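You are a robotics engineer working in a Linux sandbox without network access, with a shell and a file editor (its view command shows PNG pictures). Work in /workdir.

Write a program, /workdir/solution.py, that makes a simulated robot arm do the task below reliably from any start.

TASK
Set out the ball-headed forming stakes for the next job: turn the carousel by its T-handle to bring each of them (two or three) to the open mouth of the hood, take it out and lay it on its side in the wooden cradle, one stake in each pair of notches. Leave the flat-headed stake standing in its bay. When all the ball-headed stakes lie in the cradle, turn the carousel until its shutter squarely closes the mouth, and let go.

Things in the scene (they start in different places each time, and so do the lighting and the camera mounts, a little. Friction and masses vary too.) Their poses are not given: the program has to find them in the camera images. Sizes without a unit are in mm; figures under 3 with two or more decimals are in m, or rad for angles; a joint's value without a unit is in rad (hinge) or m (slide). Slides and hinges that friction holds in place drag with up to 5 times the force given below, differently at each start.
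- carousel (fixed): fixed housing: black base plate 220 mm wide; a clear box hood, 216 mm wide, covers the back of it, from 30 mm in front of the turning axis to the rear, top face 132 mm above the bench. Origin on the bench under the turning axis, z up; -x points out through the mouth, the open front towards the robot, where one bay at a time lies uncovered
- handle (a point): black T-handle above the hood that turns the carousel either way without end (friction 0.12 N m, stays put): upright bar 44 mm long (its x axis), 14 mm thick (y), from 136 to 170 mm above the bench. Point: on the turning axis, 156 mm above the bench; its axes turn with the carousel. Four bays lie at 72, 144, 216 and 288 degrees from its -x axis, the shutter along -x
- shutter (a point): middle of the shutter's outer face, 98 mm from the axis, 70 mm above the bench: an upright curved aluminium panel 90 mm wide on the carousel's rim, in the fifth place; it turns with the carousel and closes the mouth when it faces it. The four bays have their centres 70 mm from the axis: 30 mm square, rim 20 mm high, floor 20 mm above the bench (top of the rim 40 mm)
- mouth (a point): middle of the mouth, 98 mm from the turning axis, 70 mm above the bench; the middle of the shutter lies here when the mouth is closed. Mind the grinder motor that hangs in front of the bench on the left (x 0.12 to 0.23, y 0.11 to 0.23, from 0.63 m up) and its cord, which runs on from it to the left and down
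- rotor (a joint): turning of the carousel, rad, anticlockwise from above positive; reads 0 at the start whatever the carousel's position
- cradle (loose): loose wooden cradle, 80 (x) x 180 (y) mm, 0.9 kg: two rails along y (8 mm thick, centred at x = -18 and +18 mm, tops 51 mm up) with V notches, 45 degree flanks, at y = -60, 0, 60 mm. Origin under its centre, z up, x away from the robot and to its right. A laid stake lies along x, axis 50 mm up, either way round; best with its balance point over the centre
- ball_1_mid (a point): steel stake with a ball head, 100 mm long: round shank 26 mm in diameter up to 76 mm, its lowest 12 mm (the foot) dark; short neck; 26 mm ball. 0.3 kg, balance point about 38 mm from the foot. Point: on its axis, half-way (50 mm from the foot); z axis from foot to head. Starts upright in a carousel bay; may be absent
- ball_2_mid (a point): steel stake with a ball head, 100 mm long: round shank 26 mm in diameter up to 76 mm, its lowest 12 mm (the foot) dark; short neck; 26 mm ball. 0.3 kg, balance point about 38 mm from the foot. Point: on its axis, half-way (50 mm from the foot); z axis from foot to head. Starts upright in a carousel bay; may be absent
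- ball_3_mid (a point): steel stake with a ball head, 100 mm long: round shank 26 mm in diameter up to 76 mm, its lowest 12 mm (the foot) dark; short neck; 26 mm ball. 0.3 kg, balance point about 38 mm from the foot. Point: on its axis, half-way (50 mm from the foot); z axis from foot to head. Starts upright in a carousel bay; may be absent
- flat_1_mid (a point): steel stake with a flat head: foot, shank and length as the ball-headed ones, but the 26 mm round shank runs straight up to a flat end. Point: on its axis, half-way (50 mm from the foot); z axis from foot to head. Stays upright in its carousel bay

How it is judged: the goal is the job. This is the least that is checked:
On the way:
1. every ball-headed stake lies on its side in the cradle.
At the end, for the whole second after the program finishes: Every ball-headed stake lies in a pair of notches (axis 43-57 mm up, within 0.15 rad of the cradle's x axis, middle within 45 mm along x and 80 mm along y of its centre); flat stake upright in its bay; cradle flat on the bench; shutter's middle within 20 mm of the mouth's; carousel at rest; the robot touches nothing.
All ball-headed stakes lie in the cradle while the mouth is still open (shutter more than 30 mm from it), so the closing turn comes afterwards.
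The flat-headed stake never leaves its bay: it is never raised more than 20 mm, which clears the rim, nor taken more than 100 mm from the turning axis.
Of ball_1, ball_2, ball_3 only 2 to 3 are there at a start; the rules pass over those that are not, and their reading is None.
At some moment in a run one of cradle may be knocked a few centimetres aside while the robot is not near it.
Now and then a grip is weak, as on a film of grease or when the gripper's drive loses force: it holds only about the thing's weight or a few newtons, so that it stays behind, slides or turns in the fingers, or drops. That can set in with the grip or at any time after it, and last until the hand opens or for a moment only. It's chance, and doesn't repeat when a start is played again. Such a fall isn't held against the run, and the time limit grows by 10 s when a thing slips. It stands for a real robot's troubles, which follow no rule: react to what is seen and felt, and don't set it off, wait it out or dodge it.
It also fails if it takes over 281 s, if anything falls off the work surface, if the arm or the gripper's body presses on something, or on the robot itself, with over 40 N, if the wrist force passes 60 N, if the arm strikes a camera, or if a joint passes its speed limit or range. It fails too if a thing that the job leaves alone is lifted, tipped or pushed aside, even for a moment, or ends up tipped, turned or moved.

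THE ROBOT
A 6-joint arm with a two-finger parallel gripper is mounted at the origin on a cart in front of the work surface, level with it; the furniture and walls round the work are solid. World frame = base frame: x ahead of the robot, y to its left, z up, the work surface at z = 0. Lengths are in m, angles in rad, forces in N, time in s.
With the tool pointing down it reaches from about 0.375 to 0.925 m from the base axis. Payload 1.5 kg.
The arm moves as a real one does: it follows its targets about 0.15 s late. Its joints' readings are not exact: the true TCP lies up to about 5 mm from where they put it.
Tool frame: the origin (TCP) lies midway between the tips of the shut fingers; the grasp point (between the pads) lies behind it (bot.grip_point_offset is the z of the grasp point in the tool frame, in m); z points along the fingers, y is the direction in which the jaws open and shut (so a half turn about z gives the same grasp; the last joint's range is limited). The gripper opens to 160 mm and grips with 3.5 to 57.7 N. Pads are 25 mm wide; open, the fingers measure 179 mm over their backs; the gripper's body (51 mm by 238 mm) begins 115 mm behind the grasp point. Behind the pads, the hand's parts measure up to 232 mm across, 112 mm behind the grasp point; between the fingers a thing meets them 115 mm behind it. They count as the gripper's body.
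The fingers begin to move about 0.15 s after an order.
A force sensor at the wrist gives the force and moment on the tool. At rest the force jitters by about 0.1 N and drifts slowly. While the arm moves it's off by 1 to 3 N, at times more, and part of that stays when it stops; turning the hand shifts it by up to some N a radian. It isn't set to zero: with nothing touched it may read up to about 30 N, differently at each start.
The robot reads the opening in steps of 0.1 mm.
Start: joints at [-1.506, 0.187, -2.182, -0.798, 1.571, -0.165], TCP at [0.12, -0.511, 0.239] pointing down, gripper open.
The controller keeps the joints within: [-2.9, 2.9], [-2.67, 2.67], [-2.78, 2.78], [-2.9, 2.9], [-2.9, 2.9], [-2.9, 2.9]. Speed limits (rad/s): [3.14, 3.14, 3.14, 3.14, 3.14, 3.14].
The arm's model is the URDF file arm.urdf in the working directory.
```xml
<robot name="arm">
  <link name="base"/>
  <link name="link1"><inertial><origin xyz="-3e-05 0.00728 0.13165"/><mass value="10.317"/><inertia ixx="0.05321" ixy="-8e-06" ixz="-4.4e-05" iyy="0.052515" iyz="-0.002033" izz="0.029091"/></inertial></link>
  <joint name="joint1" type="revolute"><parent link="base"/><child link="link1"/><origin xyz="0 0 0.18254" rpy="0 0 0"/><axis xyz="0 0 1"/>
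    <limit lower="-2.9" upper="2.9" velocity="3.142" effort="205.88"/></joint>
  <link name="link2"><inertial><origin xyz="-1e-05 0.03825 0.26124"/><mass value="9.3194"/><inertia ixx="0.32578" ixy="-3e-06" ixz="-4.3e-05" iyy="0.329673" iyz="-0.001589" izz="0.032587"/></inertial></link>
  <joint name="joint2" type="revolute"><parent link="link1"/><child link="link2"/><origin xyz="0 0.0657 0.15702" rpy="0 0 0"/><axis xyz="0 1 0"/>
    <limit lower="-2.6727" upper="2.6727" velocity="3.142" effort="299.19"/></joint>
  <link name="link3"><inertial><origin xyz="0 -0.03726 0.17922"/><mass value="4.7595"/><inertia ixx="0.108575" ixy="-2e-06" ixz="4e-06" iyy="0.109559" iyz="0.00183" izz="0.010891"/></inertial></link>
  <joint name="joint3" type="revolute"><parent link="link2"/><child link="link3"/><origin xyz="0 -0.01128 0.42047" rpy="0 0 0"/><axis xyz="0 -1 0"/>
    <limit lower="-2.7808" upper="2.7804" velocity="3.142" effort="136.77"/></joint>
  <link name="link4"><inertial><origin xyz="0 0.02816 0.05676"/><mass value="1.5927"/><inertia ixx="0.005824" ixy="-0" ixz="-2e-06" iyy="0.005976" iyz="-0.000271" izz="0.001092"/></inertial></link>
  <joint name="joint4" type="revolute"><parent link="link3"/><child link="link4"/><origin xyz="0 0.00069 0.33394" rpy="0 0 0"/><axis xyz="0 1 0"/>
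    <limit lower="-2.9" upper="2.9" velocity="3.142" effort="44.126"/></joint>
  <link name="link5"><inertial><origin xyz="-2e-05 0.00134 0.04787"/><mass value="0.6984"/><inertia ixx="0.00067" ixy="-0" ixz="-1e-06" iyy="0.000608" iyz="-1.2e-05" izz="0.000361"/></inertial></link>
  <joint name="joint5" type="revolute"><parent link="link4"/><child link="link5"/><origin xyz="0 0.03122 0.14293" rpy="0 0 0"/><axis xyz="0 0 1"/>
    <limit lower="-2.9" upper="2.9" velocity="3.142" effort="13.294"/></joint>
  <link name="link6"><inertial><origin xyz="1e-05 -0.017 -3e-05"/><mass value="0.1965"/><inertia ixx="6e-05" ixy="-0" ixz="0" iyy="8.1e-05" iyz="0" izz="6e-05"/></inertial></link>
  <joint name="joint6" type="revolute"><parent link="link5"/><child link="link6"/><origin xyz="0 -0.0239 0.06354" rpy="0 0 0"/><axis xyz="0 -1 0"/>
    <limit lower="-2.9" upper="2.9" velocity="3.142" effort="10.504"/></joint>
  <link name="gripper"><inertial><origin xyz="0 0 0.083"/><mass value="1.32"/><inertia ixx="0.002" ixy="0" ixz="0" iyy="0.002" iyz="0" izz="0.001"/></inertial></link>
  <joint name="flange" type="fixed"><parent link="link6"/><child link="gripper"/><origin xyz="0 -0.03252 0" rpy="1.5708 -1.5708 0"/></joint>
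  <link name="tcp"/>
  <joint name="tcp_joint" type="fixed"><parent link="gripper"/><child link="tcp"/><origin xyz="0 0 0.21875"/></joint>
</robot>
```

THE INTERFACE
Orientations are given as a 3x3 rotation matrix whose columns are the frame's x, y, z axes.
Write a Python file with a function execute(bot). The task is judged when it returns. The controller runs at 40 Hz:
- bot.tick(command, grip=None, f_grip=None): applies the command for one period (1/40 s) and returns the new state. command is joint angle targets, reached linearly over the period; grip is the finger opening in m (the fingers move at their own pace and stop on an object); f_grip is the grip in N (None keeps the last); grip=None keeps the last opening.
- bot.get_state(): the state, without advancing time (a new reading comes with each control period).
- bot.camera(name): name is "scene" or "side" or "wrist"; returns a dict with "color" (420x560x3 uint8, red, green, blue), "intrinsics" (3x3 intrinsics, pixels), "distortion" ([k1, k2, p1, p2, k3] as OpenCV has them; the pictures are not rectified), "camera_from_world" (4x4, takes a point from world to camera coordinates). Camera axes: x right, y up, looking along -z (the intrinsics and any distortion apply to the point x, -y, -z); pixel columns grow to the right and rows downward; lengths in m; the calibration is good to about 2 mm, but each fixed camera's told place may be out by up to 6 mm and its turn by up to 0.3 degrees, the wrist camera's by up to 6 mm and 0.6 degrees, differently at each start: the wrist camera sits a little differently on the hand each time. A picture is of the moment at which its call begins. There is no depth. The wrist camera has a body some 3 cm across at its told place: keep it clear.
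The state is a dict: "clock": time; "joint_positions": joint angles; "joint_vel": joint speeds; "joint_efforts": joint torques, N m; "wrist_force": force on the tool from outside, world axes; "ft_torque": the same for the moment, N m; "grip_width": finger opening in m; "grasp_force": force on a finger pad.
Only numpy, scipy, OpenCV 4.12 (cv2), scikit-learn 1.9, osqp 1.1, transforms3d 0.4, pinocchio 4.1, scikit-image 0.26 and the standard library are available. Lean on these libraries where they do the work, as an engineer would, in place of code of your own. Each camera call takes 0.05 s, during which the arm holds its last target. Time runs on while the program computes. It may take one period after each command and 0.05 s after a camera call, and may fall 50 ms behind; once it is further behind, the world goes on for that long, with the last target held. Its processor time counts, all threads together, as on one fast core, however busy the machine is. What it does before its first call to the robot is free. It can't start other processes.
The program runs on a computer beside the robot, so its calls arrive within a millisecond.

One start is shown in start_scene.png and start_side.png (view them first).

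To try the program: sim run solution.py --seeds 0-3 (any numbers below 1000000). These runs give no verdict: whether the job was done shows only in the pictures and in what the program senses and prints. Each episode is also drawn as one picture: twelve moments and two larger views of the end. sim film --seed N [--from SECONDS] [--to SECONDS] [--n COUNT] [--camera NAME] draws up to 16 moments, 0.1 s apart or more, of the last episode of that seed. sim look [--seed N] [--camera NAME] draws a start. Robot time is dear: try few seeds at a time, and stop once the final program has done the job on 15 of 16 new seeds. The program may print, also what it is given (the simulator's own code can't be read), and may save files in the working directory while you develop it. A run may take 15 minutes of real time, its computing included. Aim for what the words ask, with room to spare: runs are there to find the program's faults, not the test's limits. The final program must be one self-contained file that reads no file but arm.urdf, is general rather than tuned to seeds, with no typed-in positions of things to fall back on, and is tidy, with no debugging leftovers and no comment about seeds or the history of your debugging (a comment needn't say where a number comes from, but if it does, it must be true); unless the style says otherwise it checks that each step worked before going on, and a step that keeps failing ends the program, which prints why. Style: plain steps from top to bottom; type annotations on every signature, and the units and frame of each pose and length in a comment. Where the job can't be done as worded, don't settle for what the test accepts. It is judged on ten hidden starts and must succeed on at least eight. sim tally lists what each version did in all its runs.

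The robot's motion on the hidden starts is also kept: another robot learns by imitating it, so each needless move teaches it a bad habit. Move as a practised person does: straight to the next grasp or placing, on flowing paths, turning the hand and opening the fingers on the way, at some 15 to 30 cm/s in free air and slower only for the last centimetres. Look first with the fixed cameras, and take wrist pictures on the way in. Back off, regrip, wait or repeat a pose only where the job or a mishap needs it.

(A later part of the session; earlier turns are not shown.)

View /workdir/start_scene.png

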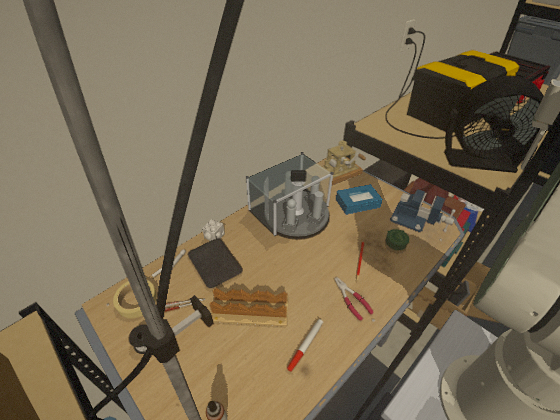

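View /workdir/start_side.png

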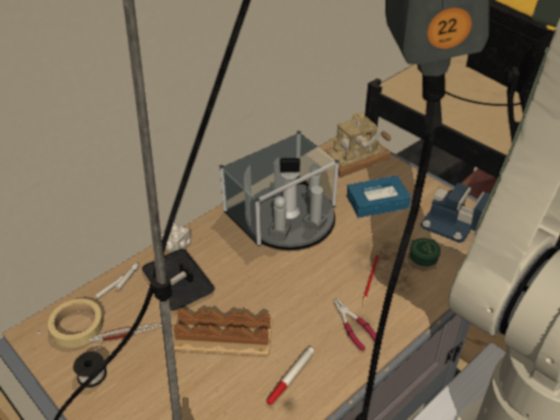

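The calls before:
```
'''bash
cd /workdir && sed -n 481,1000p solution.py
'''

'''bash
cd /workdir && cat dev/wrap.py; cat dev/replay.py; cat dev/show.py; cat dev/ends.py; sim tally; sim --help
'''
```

```text

    The limits for joint 1 from -0.27 to 0.04 were measured by touch; the others are estimates.
    """
    return joints[1] - np.interp(joints[0], (-1.1, -0.67, -0.45, -0.27, -0.12, 0.04, 0.3),
                                 (0.0, 0.17, 0.42, 0.54, 0.62, 0.70, 0.95))


class Arm:
    """Moves the hand by minimum-jerk strokes. Strokes that overlap add up, which rounds the corners of a path."""

    def __init__(self, bot: Any) -> None:
        self.bot = bot
        self.model = pin.buildModelFromUrdf("arm.urdf")
        self.data = self.model.createData()
        self.frame = self.model.getFrameId("tcp")
        self.state = bot.get_state()
        self.joints = np.array(self.state["joint_positions"])  # the last command
        self.goal = hand_of(self.tool())  # where the hand is when all strokes are over
        self.strokes: list[tuple[Array, float, float]] = []  # change of hand, start, duration
        self.time = 0.0  # the strokes' clock
        self.stride = PERIOD  # by how much the next command advances it
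        self.duck = np.zeros(6)  # lean that is added to the path where the elbow needs it
        self.opening = self.width()
        self.force = np.array(self.state["wrist_force"])  # smoothed, world axes
        self.last_call = time.process_time()

    def forward(self, joints: Array) -> Array:
        pin.framesForwardKinematics(self.model, self.data, joints)
        return self.data.oMf[self.frame].homogeneous

    def inverse(self, hand: Array) -> Array:
        """Joint angles for a hand, in the arm's present posture; infinite if there are none."""
        tool, joints = tool_of(hand), self.joints
        for _ in range(40):
            error = pin.log6(np.linalg.solve(self.forward(joints), tool)).vector
            if np.abs(error).max() < 1e-5:
                return joints
            jacobian = pin.computeFrameJacobian(self.model, self.data, joints, self.frame)
            change = np.linalg.lstsq(jacobian, error, rcond=None)[0]
            joints = joints + change * min(1.0, 0.3 / np.abs(change).max())
        return np.full(6, np.inf)

    def tool(self) -> Array:
        return self.forward(np.asarray(self.state["joint_positions"]))

    def width(self) -> float:
        return float(self.state["grip_width"])

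    def duck_way(self, hand: Array) -> Array:
        """The way to lean the hand that gives the elbow the most room."""
        return max(DUCKS, key=lambda way: elbow_room(self.inverse(hand + 0.04 * way)))

    def ducked(self, hand: Array, room: float = 0.09) -> Array:
        """The hand, leant as far as it takes to give the elbow `room`."""
        for _ in range(20):
            if elbow_room(self.inverse(hand)) > room:
                break
            hand = hand + 0.04 * self.duck_way(hand)
        return hand

    def target(self, at: float) -> Array:
        hand = self.goal + self.duck
        for change, start, duration in self.strokes:
            s = min((at - start) / duration, 1.0)
            hand -= change * (1 - s ** 3 * (10 - 15 * s + 6 * s * s))
        return hand

    def tick(self) -> None:
        step, self.stride = self.stride, PERIOD
        spare = elbow_room(self.joints) - 0.035
        if spare < 0:
            step *= max(0.2, 1 + spare / 0.04)
            self.duck += min(-spare, 0.025) * self.duck_way(self.target(self.time))
        else:
            self.duck *= 1 - min(spare, 0.015) / max(np.linalg.norm(self.duck), 0.015)
        joints = self.inverse(self.target(self.time + step))
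        haste = np.abs(joints - self.joints).max() / max(step, PERIOD) / JOINT_SPEED
        if haste > 1:
            step /= haste
            joints = self.inverse(self.target(self.time + step))
        if np.any(np.abs(joints) > JOINT_LIMITS) or elbow_room(joints) < -0.01:
            raise Failed("the way on is out of the arm's range or too near the grinder")
        self.time += step
        self.strokes = [stroke for stroke in self.strokes if self.time < stroke[1] + stroke[2]]
        self.joints = joints
        self.state = self.bot.tick(joints, grip=self.opening, f_grip=GRIP_FORCE)
        self.force += 0.6 * (self.state["wrist_force"] - self.force)
        self.last_call = time.process_time()

    def pace(self) -> None:
        """Keep the arm going during long computations."""
        if self.strokes and time.process_time() - self.last_call > 0.012:
            self.tick()

    def picture(self, camera: str) -> dict[str, Any]:
        """A picture on the move: the command runs ahead before the camera's pause and catches up after it."""
        self.stride = 2 * PERIOD
        self.tick()
        picture = self.bot.camera(camera)
        self.stride = 2 * PERIOD
        self.last_call = time.process_time()
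        return picture

    def start(self, goal: Array, least: float = 0.8, speed: float = 0.14) -> None:
        """Begin a stroke to the hand `goal` that lasts at least `least` s, at a mean `speed` in m/s."""
        change = goal - self.goal
        duration = max(least, np.linalg.norm(change[:3]) / speed, np.linalg.norm(change[3:]) / 0.95)
        self.strokes.append((change, self.time, duration))
        self.goal = goal.copy()

    def amend(self, goal: Array) -> None:
        """Bend the strokes under way so that they end at `goal`."""
        self.start(goal, max(0.4, self.time_left() - 0.15))

    def time_left(self) -> float:
        return max((start + duration - self.time for _, start, duration in self.strokes), default=0.0)

    def run(self, left: float = 0.0, stop: Callable[[], bool] = lambda: False) -> bool:
        """Go on until `left` s of the strokes remain. False if `stop` ended it before."""
        while self.time_left() > left:
            self.tick()
            if stop():
                return False
        return True

    def wait(self, seconds: float) -> None:
        for _ in range(round(seconds / PERIOD)):
            self.tick()

    def halt(self) -> None:
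        """Stay where the hand now is."""
        self.goal = hand_of(self.tool(), self.target(self.time)[5]) - self.duck
        self.strokes = []

    def feel(self, limit: float, left: float = 0.0) -> bool:
        """As run(), but halt if something pushes the hand with more than `limit` N. False if so."""
        free = self.force.copy()
        if self.run(left, lambda: np.linalg.norm(self.force - free) > limit):
            return True
        self.halt()
        return False

    def grip(self, size: float) -> bool:
        """Shut the fingers, gently at the end. True if they hold something `size` thick firmly."""
        self.opening = size + 0.008
        self.wait(0.1)
        for _ in range(30):
            self.opening = max(0.0, self.opening - 0.002)
            self.tick()
            if self.state["grasp_force"] > 0.8 * GRIP_FORCE and not self.strokes:
                self.opening = 0.0
                self.wait(0.05)
                return abs(self.width() - size) < 0.003
        return False

    def release(self, opening: float) -> None:
        """Open the fingers; returns as soon as they are on their way."""
        self.opening, shut = opening, self.width()
        for _ in range(40):
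            self.tick()
            if self.width() > min(shut + 0.004, opening - 0.002):
                return
        raise Failed("the fingers do not open")


# --------------------------------------------------------------------------------------------- the steps

TRIES = 5  # of any one step
OPENING, NARROW_OPENING = 0.051, 0.042  # of the fingers; narrow between the cradle's teeth
HANDLE_THICKNESS, STAKE_THICKNESS = 0.014, 0.0255

# A stake is taken with the hand leaning 48 degrees, so that it leans 42 degrees the other way once the stake is level.
# The corners of the pads then fit between the cradle's rails. The grip frame has its origin on the stake's axis in
# the middle of those corners and z along the axis, towards the wrist.
PICK_LEAN = np.radians(48)
PICK_HEADING = -0.75  # of the fingers at the mouth, from the housing's x axis: from the cradle's side
FREE_SPOT = (-0.175, 0.09)  # x, y in the housing frame: out from the mouth, past the shutter, towards the cradle
GRIP_AT = -0.007  # z of the grip frame's origin in the stake frame: near the balance point, yet above the bay's rim


def grip_from_tool(lean: float = PICK_LEAN) -> Array:
    return tool_of(np.array([0.004, 0, -0.008, -lean, 0, 0]))


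@dataclass
class Scene:
    """What is known. Poses are in the world frame as the joints' readings give it, and kept fresh by the wrist camera."""
    told_mount: Array  # camera_from_tool of the wrist camera, as its pictures tell it
    mount: Array  # the same as it truly is
    first_view: View  # of the scene camera, before anything was moved
    housing: Array
    rotor: Array
    cradle: Array
    cradle_seen: Array  # the cradle's pose as the scene camera last saw it
    heads: Array = field(default_factory=lambda: np.zeros((5, 2)))  # the sum of all read_heads()
    taken: list[int] = field(default_factory=list)  # slots whose stake is out
    laid: dict[float, Array] = field(default_factory=dict)  # notch: pose of its stake in the cradle frame


def scene_view(arm: Arm) -> View:
    picture = arm.picture("scene")
    return View(picture, picture["camera_from_world"], arm.pace)


def wrist_view(arm: Arm, scene: Scene) -> View:
    picture = arm.picture("wrist")
    tool = np.linalg.solve(picture["camera_from_world"], scene.told_mount)
    hand = [moved(tool, solid) for solid in hand_solids(arm.width())]
    return View(picture, scene.mount @ np.linalg.inv(tool), arm.pace).without(hand)


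def by_housing(scene: Scene, point: Sequence[float], lean: Sequence[float], spin: float) -> Array:
    """A hand with its TCP at `point` in the housing frame."""
    return np.r_[placed(scene.housing, point), lean, spin]


def look_around(arm: Arm) -> Scene:
    """Find the carousel and the cradle from afar, and the wrist camera's true place on the hand."""
    for _ in range(TRIES):
        view, picture = scene_view(arm), arm.picture("wrist")
        on_hand = View(picture, picture["camera_from_world"] @ arm.tool(), arm.pace)
        fits = {"finger pads": fit_wrist_mount(on_hand, arm.width()),
                "carousel": find_housing(view), "cradle": find_cradle(view)}
        missing = [name for name, (match, _) in fits.items() if match < 0.45]
        if not missing:
            mount, housing, cradle = (pose for _, pose in fits.values())
            return Scene(on_hand.camera_from_world, mount, view, housing, housing.copy(), cradle, cradle.copy())
    raise Failed(f"cannot see the {' or the '.join(missing)}")


def look_at_carousel(arm: Arm, scene: Scene) -> View:
    """Bring the housing, the rotor and what stands in the bays up to date from a wrist picture."""
    for _ in range(TRIES):
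        view = wrist_view(arm, scene)
        housing_match, housing = fit_housing(view, scene.housing, 0.015, 0.04, 0.004)
        handle_match, rotor = fit_handle(view, housing)
        if housing_match > 0.4 and handle_match > 0.7:
            rotor[3] = scene.rotor[3] + wrapped(rotor[3] - scene.rotor[3], np.pi)
            scene.housing, scene.rotor = housing, rotor
            scene.heads += read_heads(view, housing, rotor)
            return view
        arm.halt()
        arm.wait(0.2)
    raise Failed("the wrist camera cannot make out the carousel")


def survey(arm: Arm, scene: Scene) -> None:
    """Swing round to the carousel, and on the way in see where the shutter is and what stands in the bays."""
    near = by_housing(scene, (-0.08, -0.06, 0.185), (-0.5, -0.4), 0.0)
    middle = (arm.goal + near) / 2 * (1.12, 1.12, 1, 0.4, 0.4, 1)  # bowed away from the robot's base
    arm.opening = OPENING
    arm.start(middle, speed=0.16)
    arm.run(arm.time_left() / 2)
    arm.start(near, speed=0.15)
    arm.run(0.6)
    view = look_at_carousel(arm, scene)
    options = []
    for half_turn in (0, np.pi):
        rotor = scene.rotor + (0, 0, 0, half_turn, 0, 0)
        heads = read_heads(view, scene.housing, rotor)
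        options.append((fit_shutter(view, rotor)[0] + heads.max(1).sum(), rotor, heads))
    _, scene.rotor, scene.heads = max(options, key=lambda option: option[0])


def balls_left(scene: Scene) -> list[int]:
    """The slots that most likely still hold a ball-headed stake: there is one flat stake and at most one empty bay.

    A bay that has been hidden so far counts as full.
    """
    options = []
    for flat, empty in itertools.permutations(range(5), 2):
        if flat and not {flat, empty} & set(scene.taken):
            balls = [slot for slot in range(1, 5) if slot not in (flat, empty, *scene.taken)]
            options.append((scene.heads[flat, 1] + (scene.heads[balls, 0] + 0.05).sum(), balls))
    return max(options)[1]


def off_mouth(scene: Scene, slot: int) -> float:
    """The angle from the middle of the mouth to a slot, anticlockwise."""
    return wrapped(scene.rotor[3] + slot * SLOT_ANGLE - scene.housing[3])


def at_mouth(scene: Scene, slot: int) -> bool:
    """Whether a bay is uncovered and the fingers can pass its neighbours."""
    return -0.25 < off_mouth(scene, slot) < 0.09


def next_slot(scene: Scene) -> int:
    """The bay to empty next, for the least turning in all; 0 if none is left."""
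    def effort(order: tuple[int, ...]) -> float:
        first = 0 if at_mouth(scene, order[0]) else 3 + abs(off_mouth(scene, order[0]))
        return first + np.abs(wrapped(np.diff(order + (0,)) * SLOT_ANGLE)).sum()

    balls = balls_left(scene)
    return min(itertools.permutations(balls), key=effort)[0] if balls else 0


def handle_spin(arm: Arm, scene: Scene, slot: int) -> float:
    """Of the ways round to hold the handle, the one with the least wrist turning that keeps joint 6 in range."""
    turn = -off_mouth(scene, slot)
    middle = np.arctan2(scene.housing[1], scene.housing[0]) - 0.13  # the spin at which joint 6 is at 0
    afterwards = scene.housing[3] + PICK_HEADING

    def effort(spin: float) -> float:
        excess = max(0, abs(spin - middle) - 2.65, abs(spin + turn - middle) - 2.75)
        return abs(spin - arm.goal[5]) + (abs(spin + turn - afterwards) if slot else 0) + 100 * excess

    return min(wrapped(scene.rotor[3] - middle, np.pi) + middle + np.pi * np.arange(-1, 2), key=effort)


def twist_handle(arm: Arm, turn: float, free: Array) -> bool:
    """Turn the held handle, giving way to forces beyond `free`. False if it forces the fingers apart."""
    arm.start(arm.goal + (0, 0, 0, 0, 0, turn))
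    while arm.time_left() > 0:
        arm.tick()
        force = arm.force - free
        arm.goal[:3] += 0.0004 * PERIOD * (force - np.clip(force, -4, 4))
        if arm.width() > HANDLE_THICKNESS + 0.004 or np.linalg.norm(force) > 40:
            arm.halt()
            return False
    arm.wait(0.05)
    return True


def turn_to_mouth(arm: Arm, scene: Scene) -> None:
    """Take the handle from above, turn the next slot to the mouth and let go. The next look shows if it got there."""
    slot, balls = next_slot(scene), balls_left(scene)
    spin = handle_spin(arm, scene, slot)
    if np.linalg.norm(arm.goal[:2] - scene.housing[:2]) > 0.18:  # from the cradle: rise on the way, the wrist well to the right
        some_spin = arm.goal[5] + np.clip(0.35 * (spin - arm.goal[5]), -0.7, 0.7)
        arm.start(arm.ducked(by_housing(scene, (-0.10, 0.09, 0.19), (-0.05, -0.6), some_spin), 0.12), 1.4)
        arm.run(0.55 * arm.time_left())
    arm.opening = OPENING
    arm.start(arm.ducked(by_housing(scene, (-0.012, 0, 0.197), (-0.15, -0.05), spin)), 1.3)
    arm.run(0.55)
    look_at_carousel(arm, scene)
    if balls_left(scene) != balls:
        slot = next_slot(scene)
    spin += wrapped(scene.rotor[3] - spin, np.pi)
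    arm.start(by_housing(scene, (0, 0, 0.143), (0, 0), spin), 0.95)
    if arm.feel(20, left=0.1):
        free = arm.force.copy()
        if arm.grip(HANDLE_THICKNESS):
            turn = np.clip(-off_mouth(scene, slot), arm.joints[5] - 2.85, arm.joints[5] + 2.85)
            if not twist_handle(arm, turn, free):
                print("the handle slipped in the fingers")
            scene.rotor[3] += arm.goal[5] - spin
        arm.release(OPENING)
    arm.start(arm.ducked(arm.goal + (-0.003, 0, 0.05, -0.1, 0, 0)), 0.7)
    arm.run(0.42)


def pick_hand(scene: Scene, stake: Array) -> Array:
    """The hand that grips an upright stake."""
    grip = pose_of(*stake[:2], stake[2] + GRIP_AT, scene.housing[3] + PICK_HEADING)
    return hand_of(matrix_of(grip) @ grip_from_tool())


def held_pose(tool: Array, stake: Array) -> Array:
    """A stake's pose in the tool frame, once the pads have centred it."""
    tool_from_stake = np.linalg.solve(tool, matrix_of(stake))
    return pose_of(tool_from_stake[0, 3], 0, tool_from_stake[2, 3], 0, np.arctan2(*tool_from_stake[[0, 2], 2]))


def still_held(arm: Arm, scene: Scene, held: Array) -> bool:
    """Whether the stake has come along and sits within 5 mm of `held`, its pose in the tool frame."""
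    view = wrist_view(arm, scene)
    view = view.in_frame(np.linalg.solve(view.camera_from_world, scene.mount))
    shifts = grid(span(0.002, 0.001), span(0.001, 0.001), span(0.005, 0.001)) @ matrix_of(held)[:3, :3].T
    match, _ = best_of(view, ball_outline(view, held), held + np.c_[shifts, np.zeros_like(shifts)])
    return match > 0.45 and abs(arm.width() - STAKE_THICKNESS) < 0.003


def set_down(arm: Arm, lowest: Array) -> None:
    """Lower the hand, at most to `lowest`, until the stake is borne, and let go."""
    arm.start(lowest, 1.3, speed=0.025)
    free = arm.force[2]
    if not arm.run(stop=lambda: arm.force[2] - free > 3.5):
        arm.halt()
    arm.release(NARROW_OPENING)


def take_stake(arm: Arm, scene: Scene, slot: int) -> Array | None:
    """Lift the stake out of the bay at the mouth. Returns its pose in the tool frame, or None with an empty hand."""
    touched = False
    for _ in range(TRIES):
        hand = pick_hand(scene, bay_pose(scene.rotor, slot))
        arm.opening = OPENING
        arm.start(np.r_[hand[:2] + 0.07 * hand[3:5], hand[2] + 0.095, 0.92 * hand[3:5], hand[5]], 1.25)
        arm.run(0.38)
        arm.start(hand, 1.45)
        arm.run(1.2)
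        view = look_at_carousel(arm, scene)
        match, stake = fit_ball(view, bay_pose(scene.rotor, slot))
        if not (at_mouth(scene, slot) and match > 0.45 and slot in balls_left(scene)):
            if touched and at_mouth(scene, slot):
                scene.taken.append(slot)
            arm.halt()
            arm.start(arm.ducked(np.r_[arm.goal[:2], 0.185, arm.goal[3:]]))
            arm.run(0.4)
            return None
        hand = pick_hand(scene, stake)
        arm.amend(hand)
        if arm.feel(15, left=0.1) and arm.grip(STAKE_THICKNESS):
            touched, held = True, held_pose(tool_of(hand), stake)
            arm.start(raised(hand, 0.06), 0.8)
            arm.run(0.4)
            if still_held(arm, scene, held):
                scene.taken.append(slot)
                arm.start(arm.ducked(by_housing(scene, (*FREE_SPOT, 0.11), (-0.3, -0.2), hand[5]), 0.14), 1.1)
                arm.run(0.7)
                return held
            print("the stake slipped as it was lifted")
            arm.halt()
            if arm.width() > 0.005:
                set_down(arm, hand)
        arm.release(OPENING)
    raise Failed("cannot get the stake out of its bay")


def look_for_cradle(arm: Arm, scene: Scene) -> View:
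    """Follow the cradle with the scene camera, in case it was knocked."""
    view = scene_view(arm)
    clear = view.without(laid_solids(scene, scene.cradle_seen))
    match, seen = fit_cradle(clear, scene.cradle_seen, 0.003, 0, 0)
    if match < 0.8:
        match, seen = best([(match, seen), find_cradle(view)])
    if match < 0.6:
        match, seen = best([(match, seen), fit_cradle(view, scene.cradle_seen, 0.06, 0.32, 0)])
    if match > 0.35:
        scene.cradle, scene.cradle_seen = scene.cradle + seen - scene.cradle_seen, seen
    return view


def laid_solids(scene: Scene, cradle: Array) -> list[Array]:
    """The laid stakes with a little to spare, in the world frame, for a pose of the cradle."""
    return [placed(cradle, placed(stake, cylinder(0.015, (-0.053, 0.053)))) for stake in scene.laid.values()]


def count_laid(view: View, scene: Scene, cradle: Array, notches: Sequence[float]) -> None:
    """Note which of the notches hold a stake, and how it lies."""
    fits = {notch: fit_laid(view.in_frame(matrix_of(cradle)), pose_of(), notch) for notch in notches}
    scene.laid = {notch: stake for notch, (match, stake) in fits.items() if match > 0.6}


def lay_hand(arm: Arm, cradle: Array, notch: float, held: Array, height: float) -> Array:
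    """The hand that holds the stake `height` above its seat, rolled about the stake as far as the elbow needs."""
    usual = np.linalg.inv(grip_from_tool())
    axis = matrix_of(held)[:3, 2] * np.sign(matrix_of(held)[:3, 2] @ usual[:3, 2])
    balance = placed(held, BALANCE_POINT)
    centre = balance + axis * np.clip((usual[:3, 3] - balance) @ axis, -0.006, 0.006)
    pitch = np.clip(np.arctan2(axis[0], axis[2]) % (2 * np.pi), np.pi - PICK_LEAN - 0.1, np.pi - PICK_LEAN + 0.45)
    tool_from_grip = matrix_of(pose_of(*centre, 0, pitch)) @ matrix_of(pose_of(yaw=np.pi))
    for roll in np.arange(0.1, 0.9, 0.05):
        level = matrix_of(pose_of(0, notch, SEAT_HEIGHT + height, roll=roll)) @ matrix_of(pose_of(pitch=np.pi / 2))
        hand = hand_of(matrix_of(cradle) @ level @ np.linalg.inv(tool_from_grip))
        if elbow_room(arm.inverse(hand)) > 0.07 + 0.4 * height:
            break
    return hand


def back_off(arm: Arm) -> None:
    """Begin to draw the open fingers up and back from a stake."""
    arm.start(arm.ducked(arm.goal + np.r_[(0, 0, 0.025) - 0.04 * tool_of(arm.goal)[:3, 2], 0, 0, 0]), 0.8)


def lay_stake(arm: Arm, scene: Scene, held: Array) -> None:
    """Swing the stake level on the way to the cradle and lay it in free notches; scene.laid tells if that worked."""
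    def dropped() -> bool:
        return arm.width() < 0.005

    notch = next(notch for notch in NOTCHES if notch not in scene.laid)
    if not dropped():
        arm.start(lay_hand(arm, scene.cradle, notch, held, 0.04), 1.4)
        arm.run(0.85, dropped)
    for _ in range(TRIES):
        if dropped():
            print("the stake fell")
            return
        look_for_cradle(arm, scene)
        hover = lay_hand(arm, scene.cradle, notch, held, 0.04)
        if np.linalg.norm(hover[:3] - arm.goal[:3]) > 0.005:
            arm.start(hover)
        arm.run(0.28)
        view = wrist_view(arm, scene)
        tool = np.linalg.solve(view.camera_from_world, scene.mount)
        held_match, now_held = fit_held(view.in_frame(tool), held)
        stake = moved(tool, placed(now_held, cylinder(0.015, (-0.052, 0.052))))
        view = view.without([stake] + laid_solids(scene, scene.cradle))
        match, cradle = fit_cradle(view, scene.cradle, 0.015, 0.04, 0.002)
        if match > 0.7 and not dropped():
            break
        arm.run()
    else:
        raise Failed("the wrist camera cannot make out the cradle")
    scene.cradle = cradle

    if held_match < 0.45 or not -0.4 < now_held[4] - held[4] < 0.6:
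        print("the stake has slid too far in the fingers; putting it down to take it anew")
        arm.start(by_housing(scene, (*FREE_SPOT, 0.12), (-0.1, -0.4), arm.goal[5]))
        arm.run()
        set_down(arm, raised(arm.goal, -0.115))
        back_off(arm)
        return
    if np.any(now_held != held):
        print("the stake has slid in the fingers")
    seat = lay_hand(arm, cradle, notch, now_held, 0)
    arm.start(raised(seat, 0.006), 0.8)
    if arm.feel(10, left=0.3):
        set_down(arm, raised(seat, -0.003))
    else:
        arm.release(NARROW_OPENING)
    back_off(arm)
    arm.run(0.48)
    count_laid(wrist_view(arm, scene), scene, cradle, [*scene.laid, notch])


def hand_room(arm: Arm, scene: Scene, hand: Array) -> float:
    """The least room (m) that a hand leaves: for the elbow, to the joints' limits, and round the carousel."""
    joints = arm.inverse(hand)
```

```text


_execute = execute
_log = dict(ticks=[], pics=[], notes=[])
def _spy(name, fmt):
    f = globals()[name]
    def g(*a, **k):
        r = f(*a, **k); t = _log['ticks'][-1][2]['clock'] if _log['ticks'] else 0
        _log['notes'].append(f'{t:.1f} {name} {fmt(a, r)}'); return r
    globals()[name] = g
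_r = lambda x, n=3: np.round(np.asarray(x, float), n).tolist()
for _n in ('fit_handle', 'fit_shutter', 'fit_ball', 'fit_cradle', 'fit_held', 'fit_laid', 'find_loose', 'find_housing', 'fit_loose'):
    _spy(_n, lambda a, r: f'{r[0]:.2f} {_r(r[1][:5], 4)}')
_spy('read_heads', lambda a, r: _r(r[1:], 2))
_spy('look_at_carousel', lambda a, r: f'{_r(a[1].housing[:4], 4)} off {off_mouth(a[1], 0):.3f}')
_spy('set_down', lambda a, r: f'above lowest {a[0].goal[2] - a[1][2]:.4f}')
_spy('next_slot', lambda a, r: f'{r} of {balls_left(a[0])}')
_spy('still_held', lambda a, r: r)
_spy('twist_handle', lambda a, r: f'{a[1]:.2f} {r}')
def execute(bot):
    import pickle, traceback, sys
    log = _log; memo = {}
    class Rec:
        def get_state(s): return bot.get_state()
        def tick(s, c, grip=None, f_grip=None):
            if 'FAULT' in globals(): grip, f_grip = FAULT(sys._getframe(1), grip, f_grip, memo)
            st = bot.tick(c, grip=grip, f_grip=f_grip)
            if memo.get('grease') and st['grasp_force'] > 1: st = dict(st, grasp_force=50.0)
            log['ticks'].append((np.array(c), grip, st)); return st
        def camera(s, n):
            st = bot.get_state(); p = bot.camera(n); f = sys._getframe(); names = []
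            while f: names.append(f.f_code.co_name); f = f.f_back
            log['pics'].append(dict(name=n, pic=p, state=st, where=names)); return p
    f0 = bot.get_state()['wrist_force'][0]
    try: _execute(Rec())
    except Exception: print(traceback.format_exc()[-900:])
    finally:
        key = '%06d' % (abs(f0) * 1e4)
        print('log', key); pickle.dump(log, open(f'/workdir/data/r_{key}.pkl', 'wb')); open(f'/workdir/data/n_{key}.txt', 'w').write('\n'.join(log['notes']) + '\n')
# run the perception on recorded pictures
from c import *
import sys;sys.path.insert(0,'/workdir')
from solution import *
NP=lambda:None
def views(key):
    log=pickle.load(open(f'data/r_{key}.pkl','rb'));P=log['pics'];w=[p for p in P if p['name']=='wrist']
    p=w[0];mm,m=fit_wrist_mount(View(p['pic'],p['pic']['camera_from_world']@fk(p['state']['joint_positions']),NP),p['state']['grip_width'])
    sc=[p for p in P if p['name']=='scene'][0]['pic'];v=View(sc,sc['camera_from_world'],NP);H=find_housing(v);C=find_cradle(v);O=[]
    for p in w[1:]:
        tool=fk(p['state']['joint_positions']);v=View(p['pic'],m@np.linalg.inv(tool),NP).without([moved(tool,h) for h in hand_solids(p['state']['grip_width'])]);v.tool=tool;v.where=p['where'];v.t=p['state']['clock'];v.color=p['pic']['color'];O.append(v)
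    return O,H[1],C[1],m,(mm,H[0],C[0])
def draw(im,v,e,pose,s,col=(0,255,0)):
    for p in v.project(placed(pose,e.points))*s+(s-1)/2: cv2.circle(im,tuple(np.round(p).astype(int).tolist()),1,col,-1)
if __name__=='__main__':
    V,H,C,m,q=views(sys.argv[1]);print(q);k=0
    held=held_pose(grip_from_tool(),pose_of(0,0,-GRIP_AT));print(held)
    for v in V:
        t=time.process_time()
        if 'look_at_carousel' in v.where:
            a,h=fit_housing(v,H,.015,.04,.004);b,r=fit_handle(v,h);o=[]
            for f in(0,np.pi):
                rr=r+(0,0,0,f,0,0);hd=read_heads(v,h,rr);s=fit_shutter(v,rr);o.append((round(s[0]+hd.max(1).sum(),2),round(s[0],2),round(s[1][3]-rr[3],3),hd[1:].round(2).tolist()))
            print(f'{v.t:.1f} {a:.2f} {b:.2f}',h[:4],max(o),min(o)[:2],round(time.process_time()-t,3))
        elif 'take_stake' in v.where:
            w=v.in_frame(v.tool);print(f'{v.t:.1f} lift',best_of(w,ball_outline(w,held),held+grid(span(.004,.001),span(.001,.001),span(.004,.001),[0],[0],[0]))[0])
        else:
            a,p=fit_held(v.in_frame(v.tool),held);c,cp=fit_cradle(v,C,.015,.04,.002);print(f'{v.t:.1f} held {a:.2f}',p-held,round(c,2),cp[:4],[(round(f[0],2),round(f[1][0],3)) for f in(fit_laid(v.in_frame(matrix_of(cp)),pose_of(),n) for n in NOTCHES)],round(time.process_time()-t,3))
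from c import *
import sys
from plot import plot
log=pickle.load(open(f'data/r_{sys.argv[1]}.pkl','rb'))
P=[p for p in log['pics'] if p['name']=='wrist'][1:]
if len(sys.argv)>2:P=[p for p in log['pics'] if float(sys.argv[2])<=p['state']['clock']<=float(sys.argv[3])]
T=[]
for p in P[:20]:
    im=p['pic']['color'][:360 if len(sys.argv)<3 else 420,:,::-1].copy();cv2.putText(im,f"{p['state']['clock']:.1f} {[w for w in p['where'] if w[0]!='_'][2:5]}",(3,350),0,.45,(0,255,255));T.append(im)
while len(T)%4:T.append(T[0]*0)
cv2.imwrite('pics/a.png',np.vstack([np.hstack(T[i:i+4]) for i in range(0,len(T),4)]))
K=[k[2] for k in log['ticks']];t=np.array([k['clock'] for k in K]);g=lambda n:np.array([k[n] for k in K])
p=np.array([fk(q)[:3,3] for q in g('joint_positions')])
plot(t,[('qd',g('joint_vel')),('p',p),('v',np.linalg.norm(np.gradient(p,t,axis=0),axis=1)),('F',g('wrist_force')-g('wrist_force')[0]),('M',g('ft_torque')),('w',np.minimum(g('grip_width'),.065)),('gf',g('grasp_force'))],'pics/b.png',H=200)
import cv2,sys,numpy as np
T=[]
for f in sys.argv[1:]:
    im=cv2.imread(f);a=im[675:,600:][60:420,120:480];a=cv2.resize(a,None,fx=1.4,fy=1.4,interpolation=cv2.INTER_CUBIC);cv2.putText(a,f.split('/')[-1],(5,20),0,.6,(0,255,255));T.append(a)
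while len(T)%4:T.append(T[0]*0)
cv2.imwrite('pics/ends.png',np.vstack([np.hstack(T[i:i+4]) for i in range(0,len(T),4)]))
version 1, dev/grab.py: 2 runs, on seeds 0-1; peak wrist force 0 N, highest fall 0 mm, largest shift of a thing to be left alone 0 mm
version 2, dev/grab.py: 10 runs, on seeds 2-11; peak wrist force 0 N, highest fall 0 mm, largest shift of a thing to be left alone 0 mm
version 3, dev/ex1.py: 1 runs, on seeds 1; peak wrist force 2 N, highest fall 0 mm, largest shift of a thing to be left alone 0 mm
version 4, dev/ex2.py: 1 runs, on seeds 1; peak wrist force 2 N, highest fall 0 mm, largest shift of a thing to be left alone 0 mm
version 5, dev/ex3.py: 1 runs, on seeds 1; peak wrist force 3 N, highest fall 0 mm, largest shift of a thing to be left alone 0 mm
version 6, dev/rec.py: 1 runs, on seeds 1; peak wrist force 20 N, highest fall 1 mm, largest shift of a thing to be left alone 0 mm
version 7, dev/rec.py: 4 runs, on seeds 5-8; peak wrist force 25 N, highest fall 0 mm, largest shift of a thing to be left alone 0 mm
version 8, dev/rec.py: 4 runs, on seeds 20-23; peak wrist force 16 N, highest fall 1 mm, largest shift of a thing to be left alone 0 mm
The program as it stands hasn't run.
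usage: sim [-h] {run,look,film,tally} ...

positional arguments:
  {run,look,film,tally}

options:
  -h, --help            show this help message and exit
```

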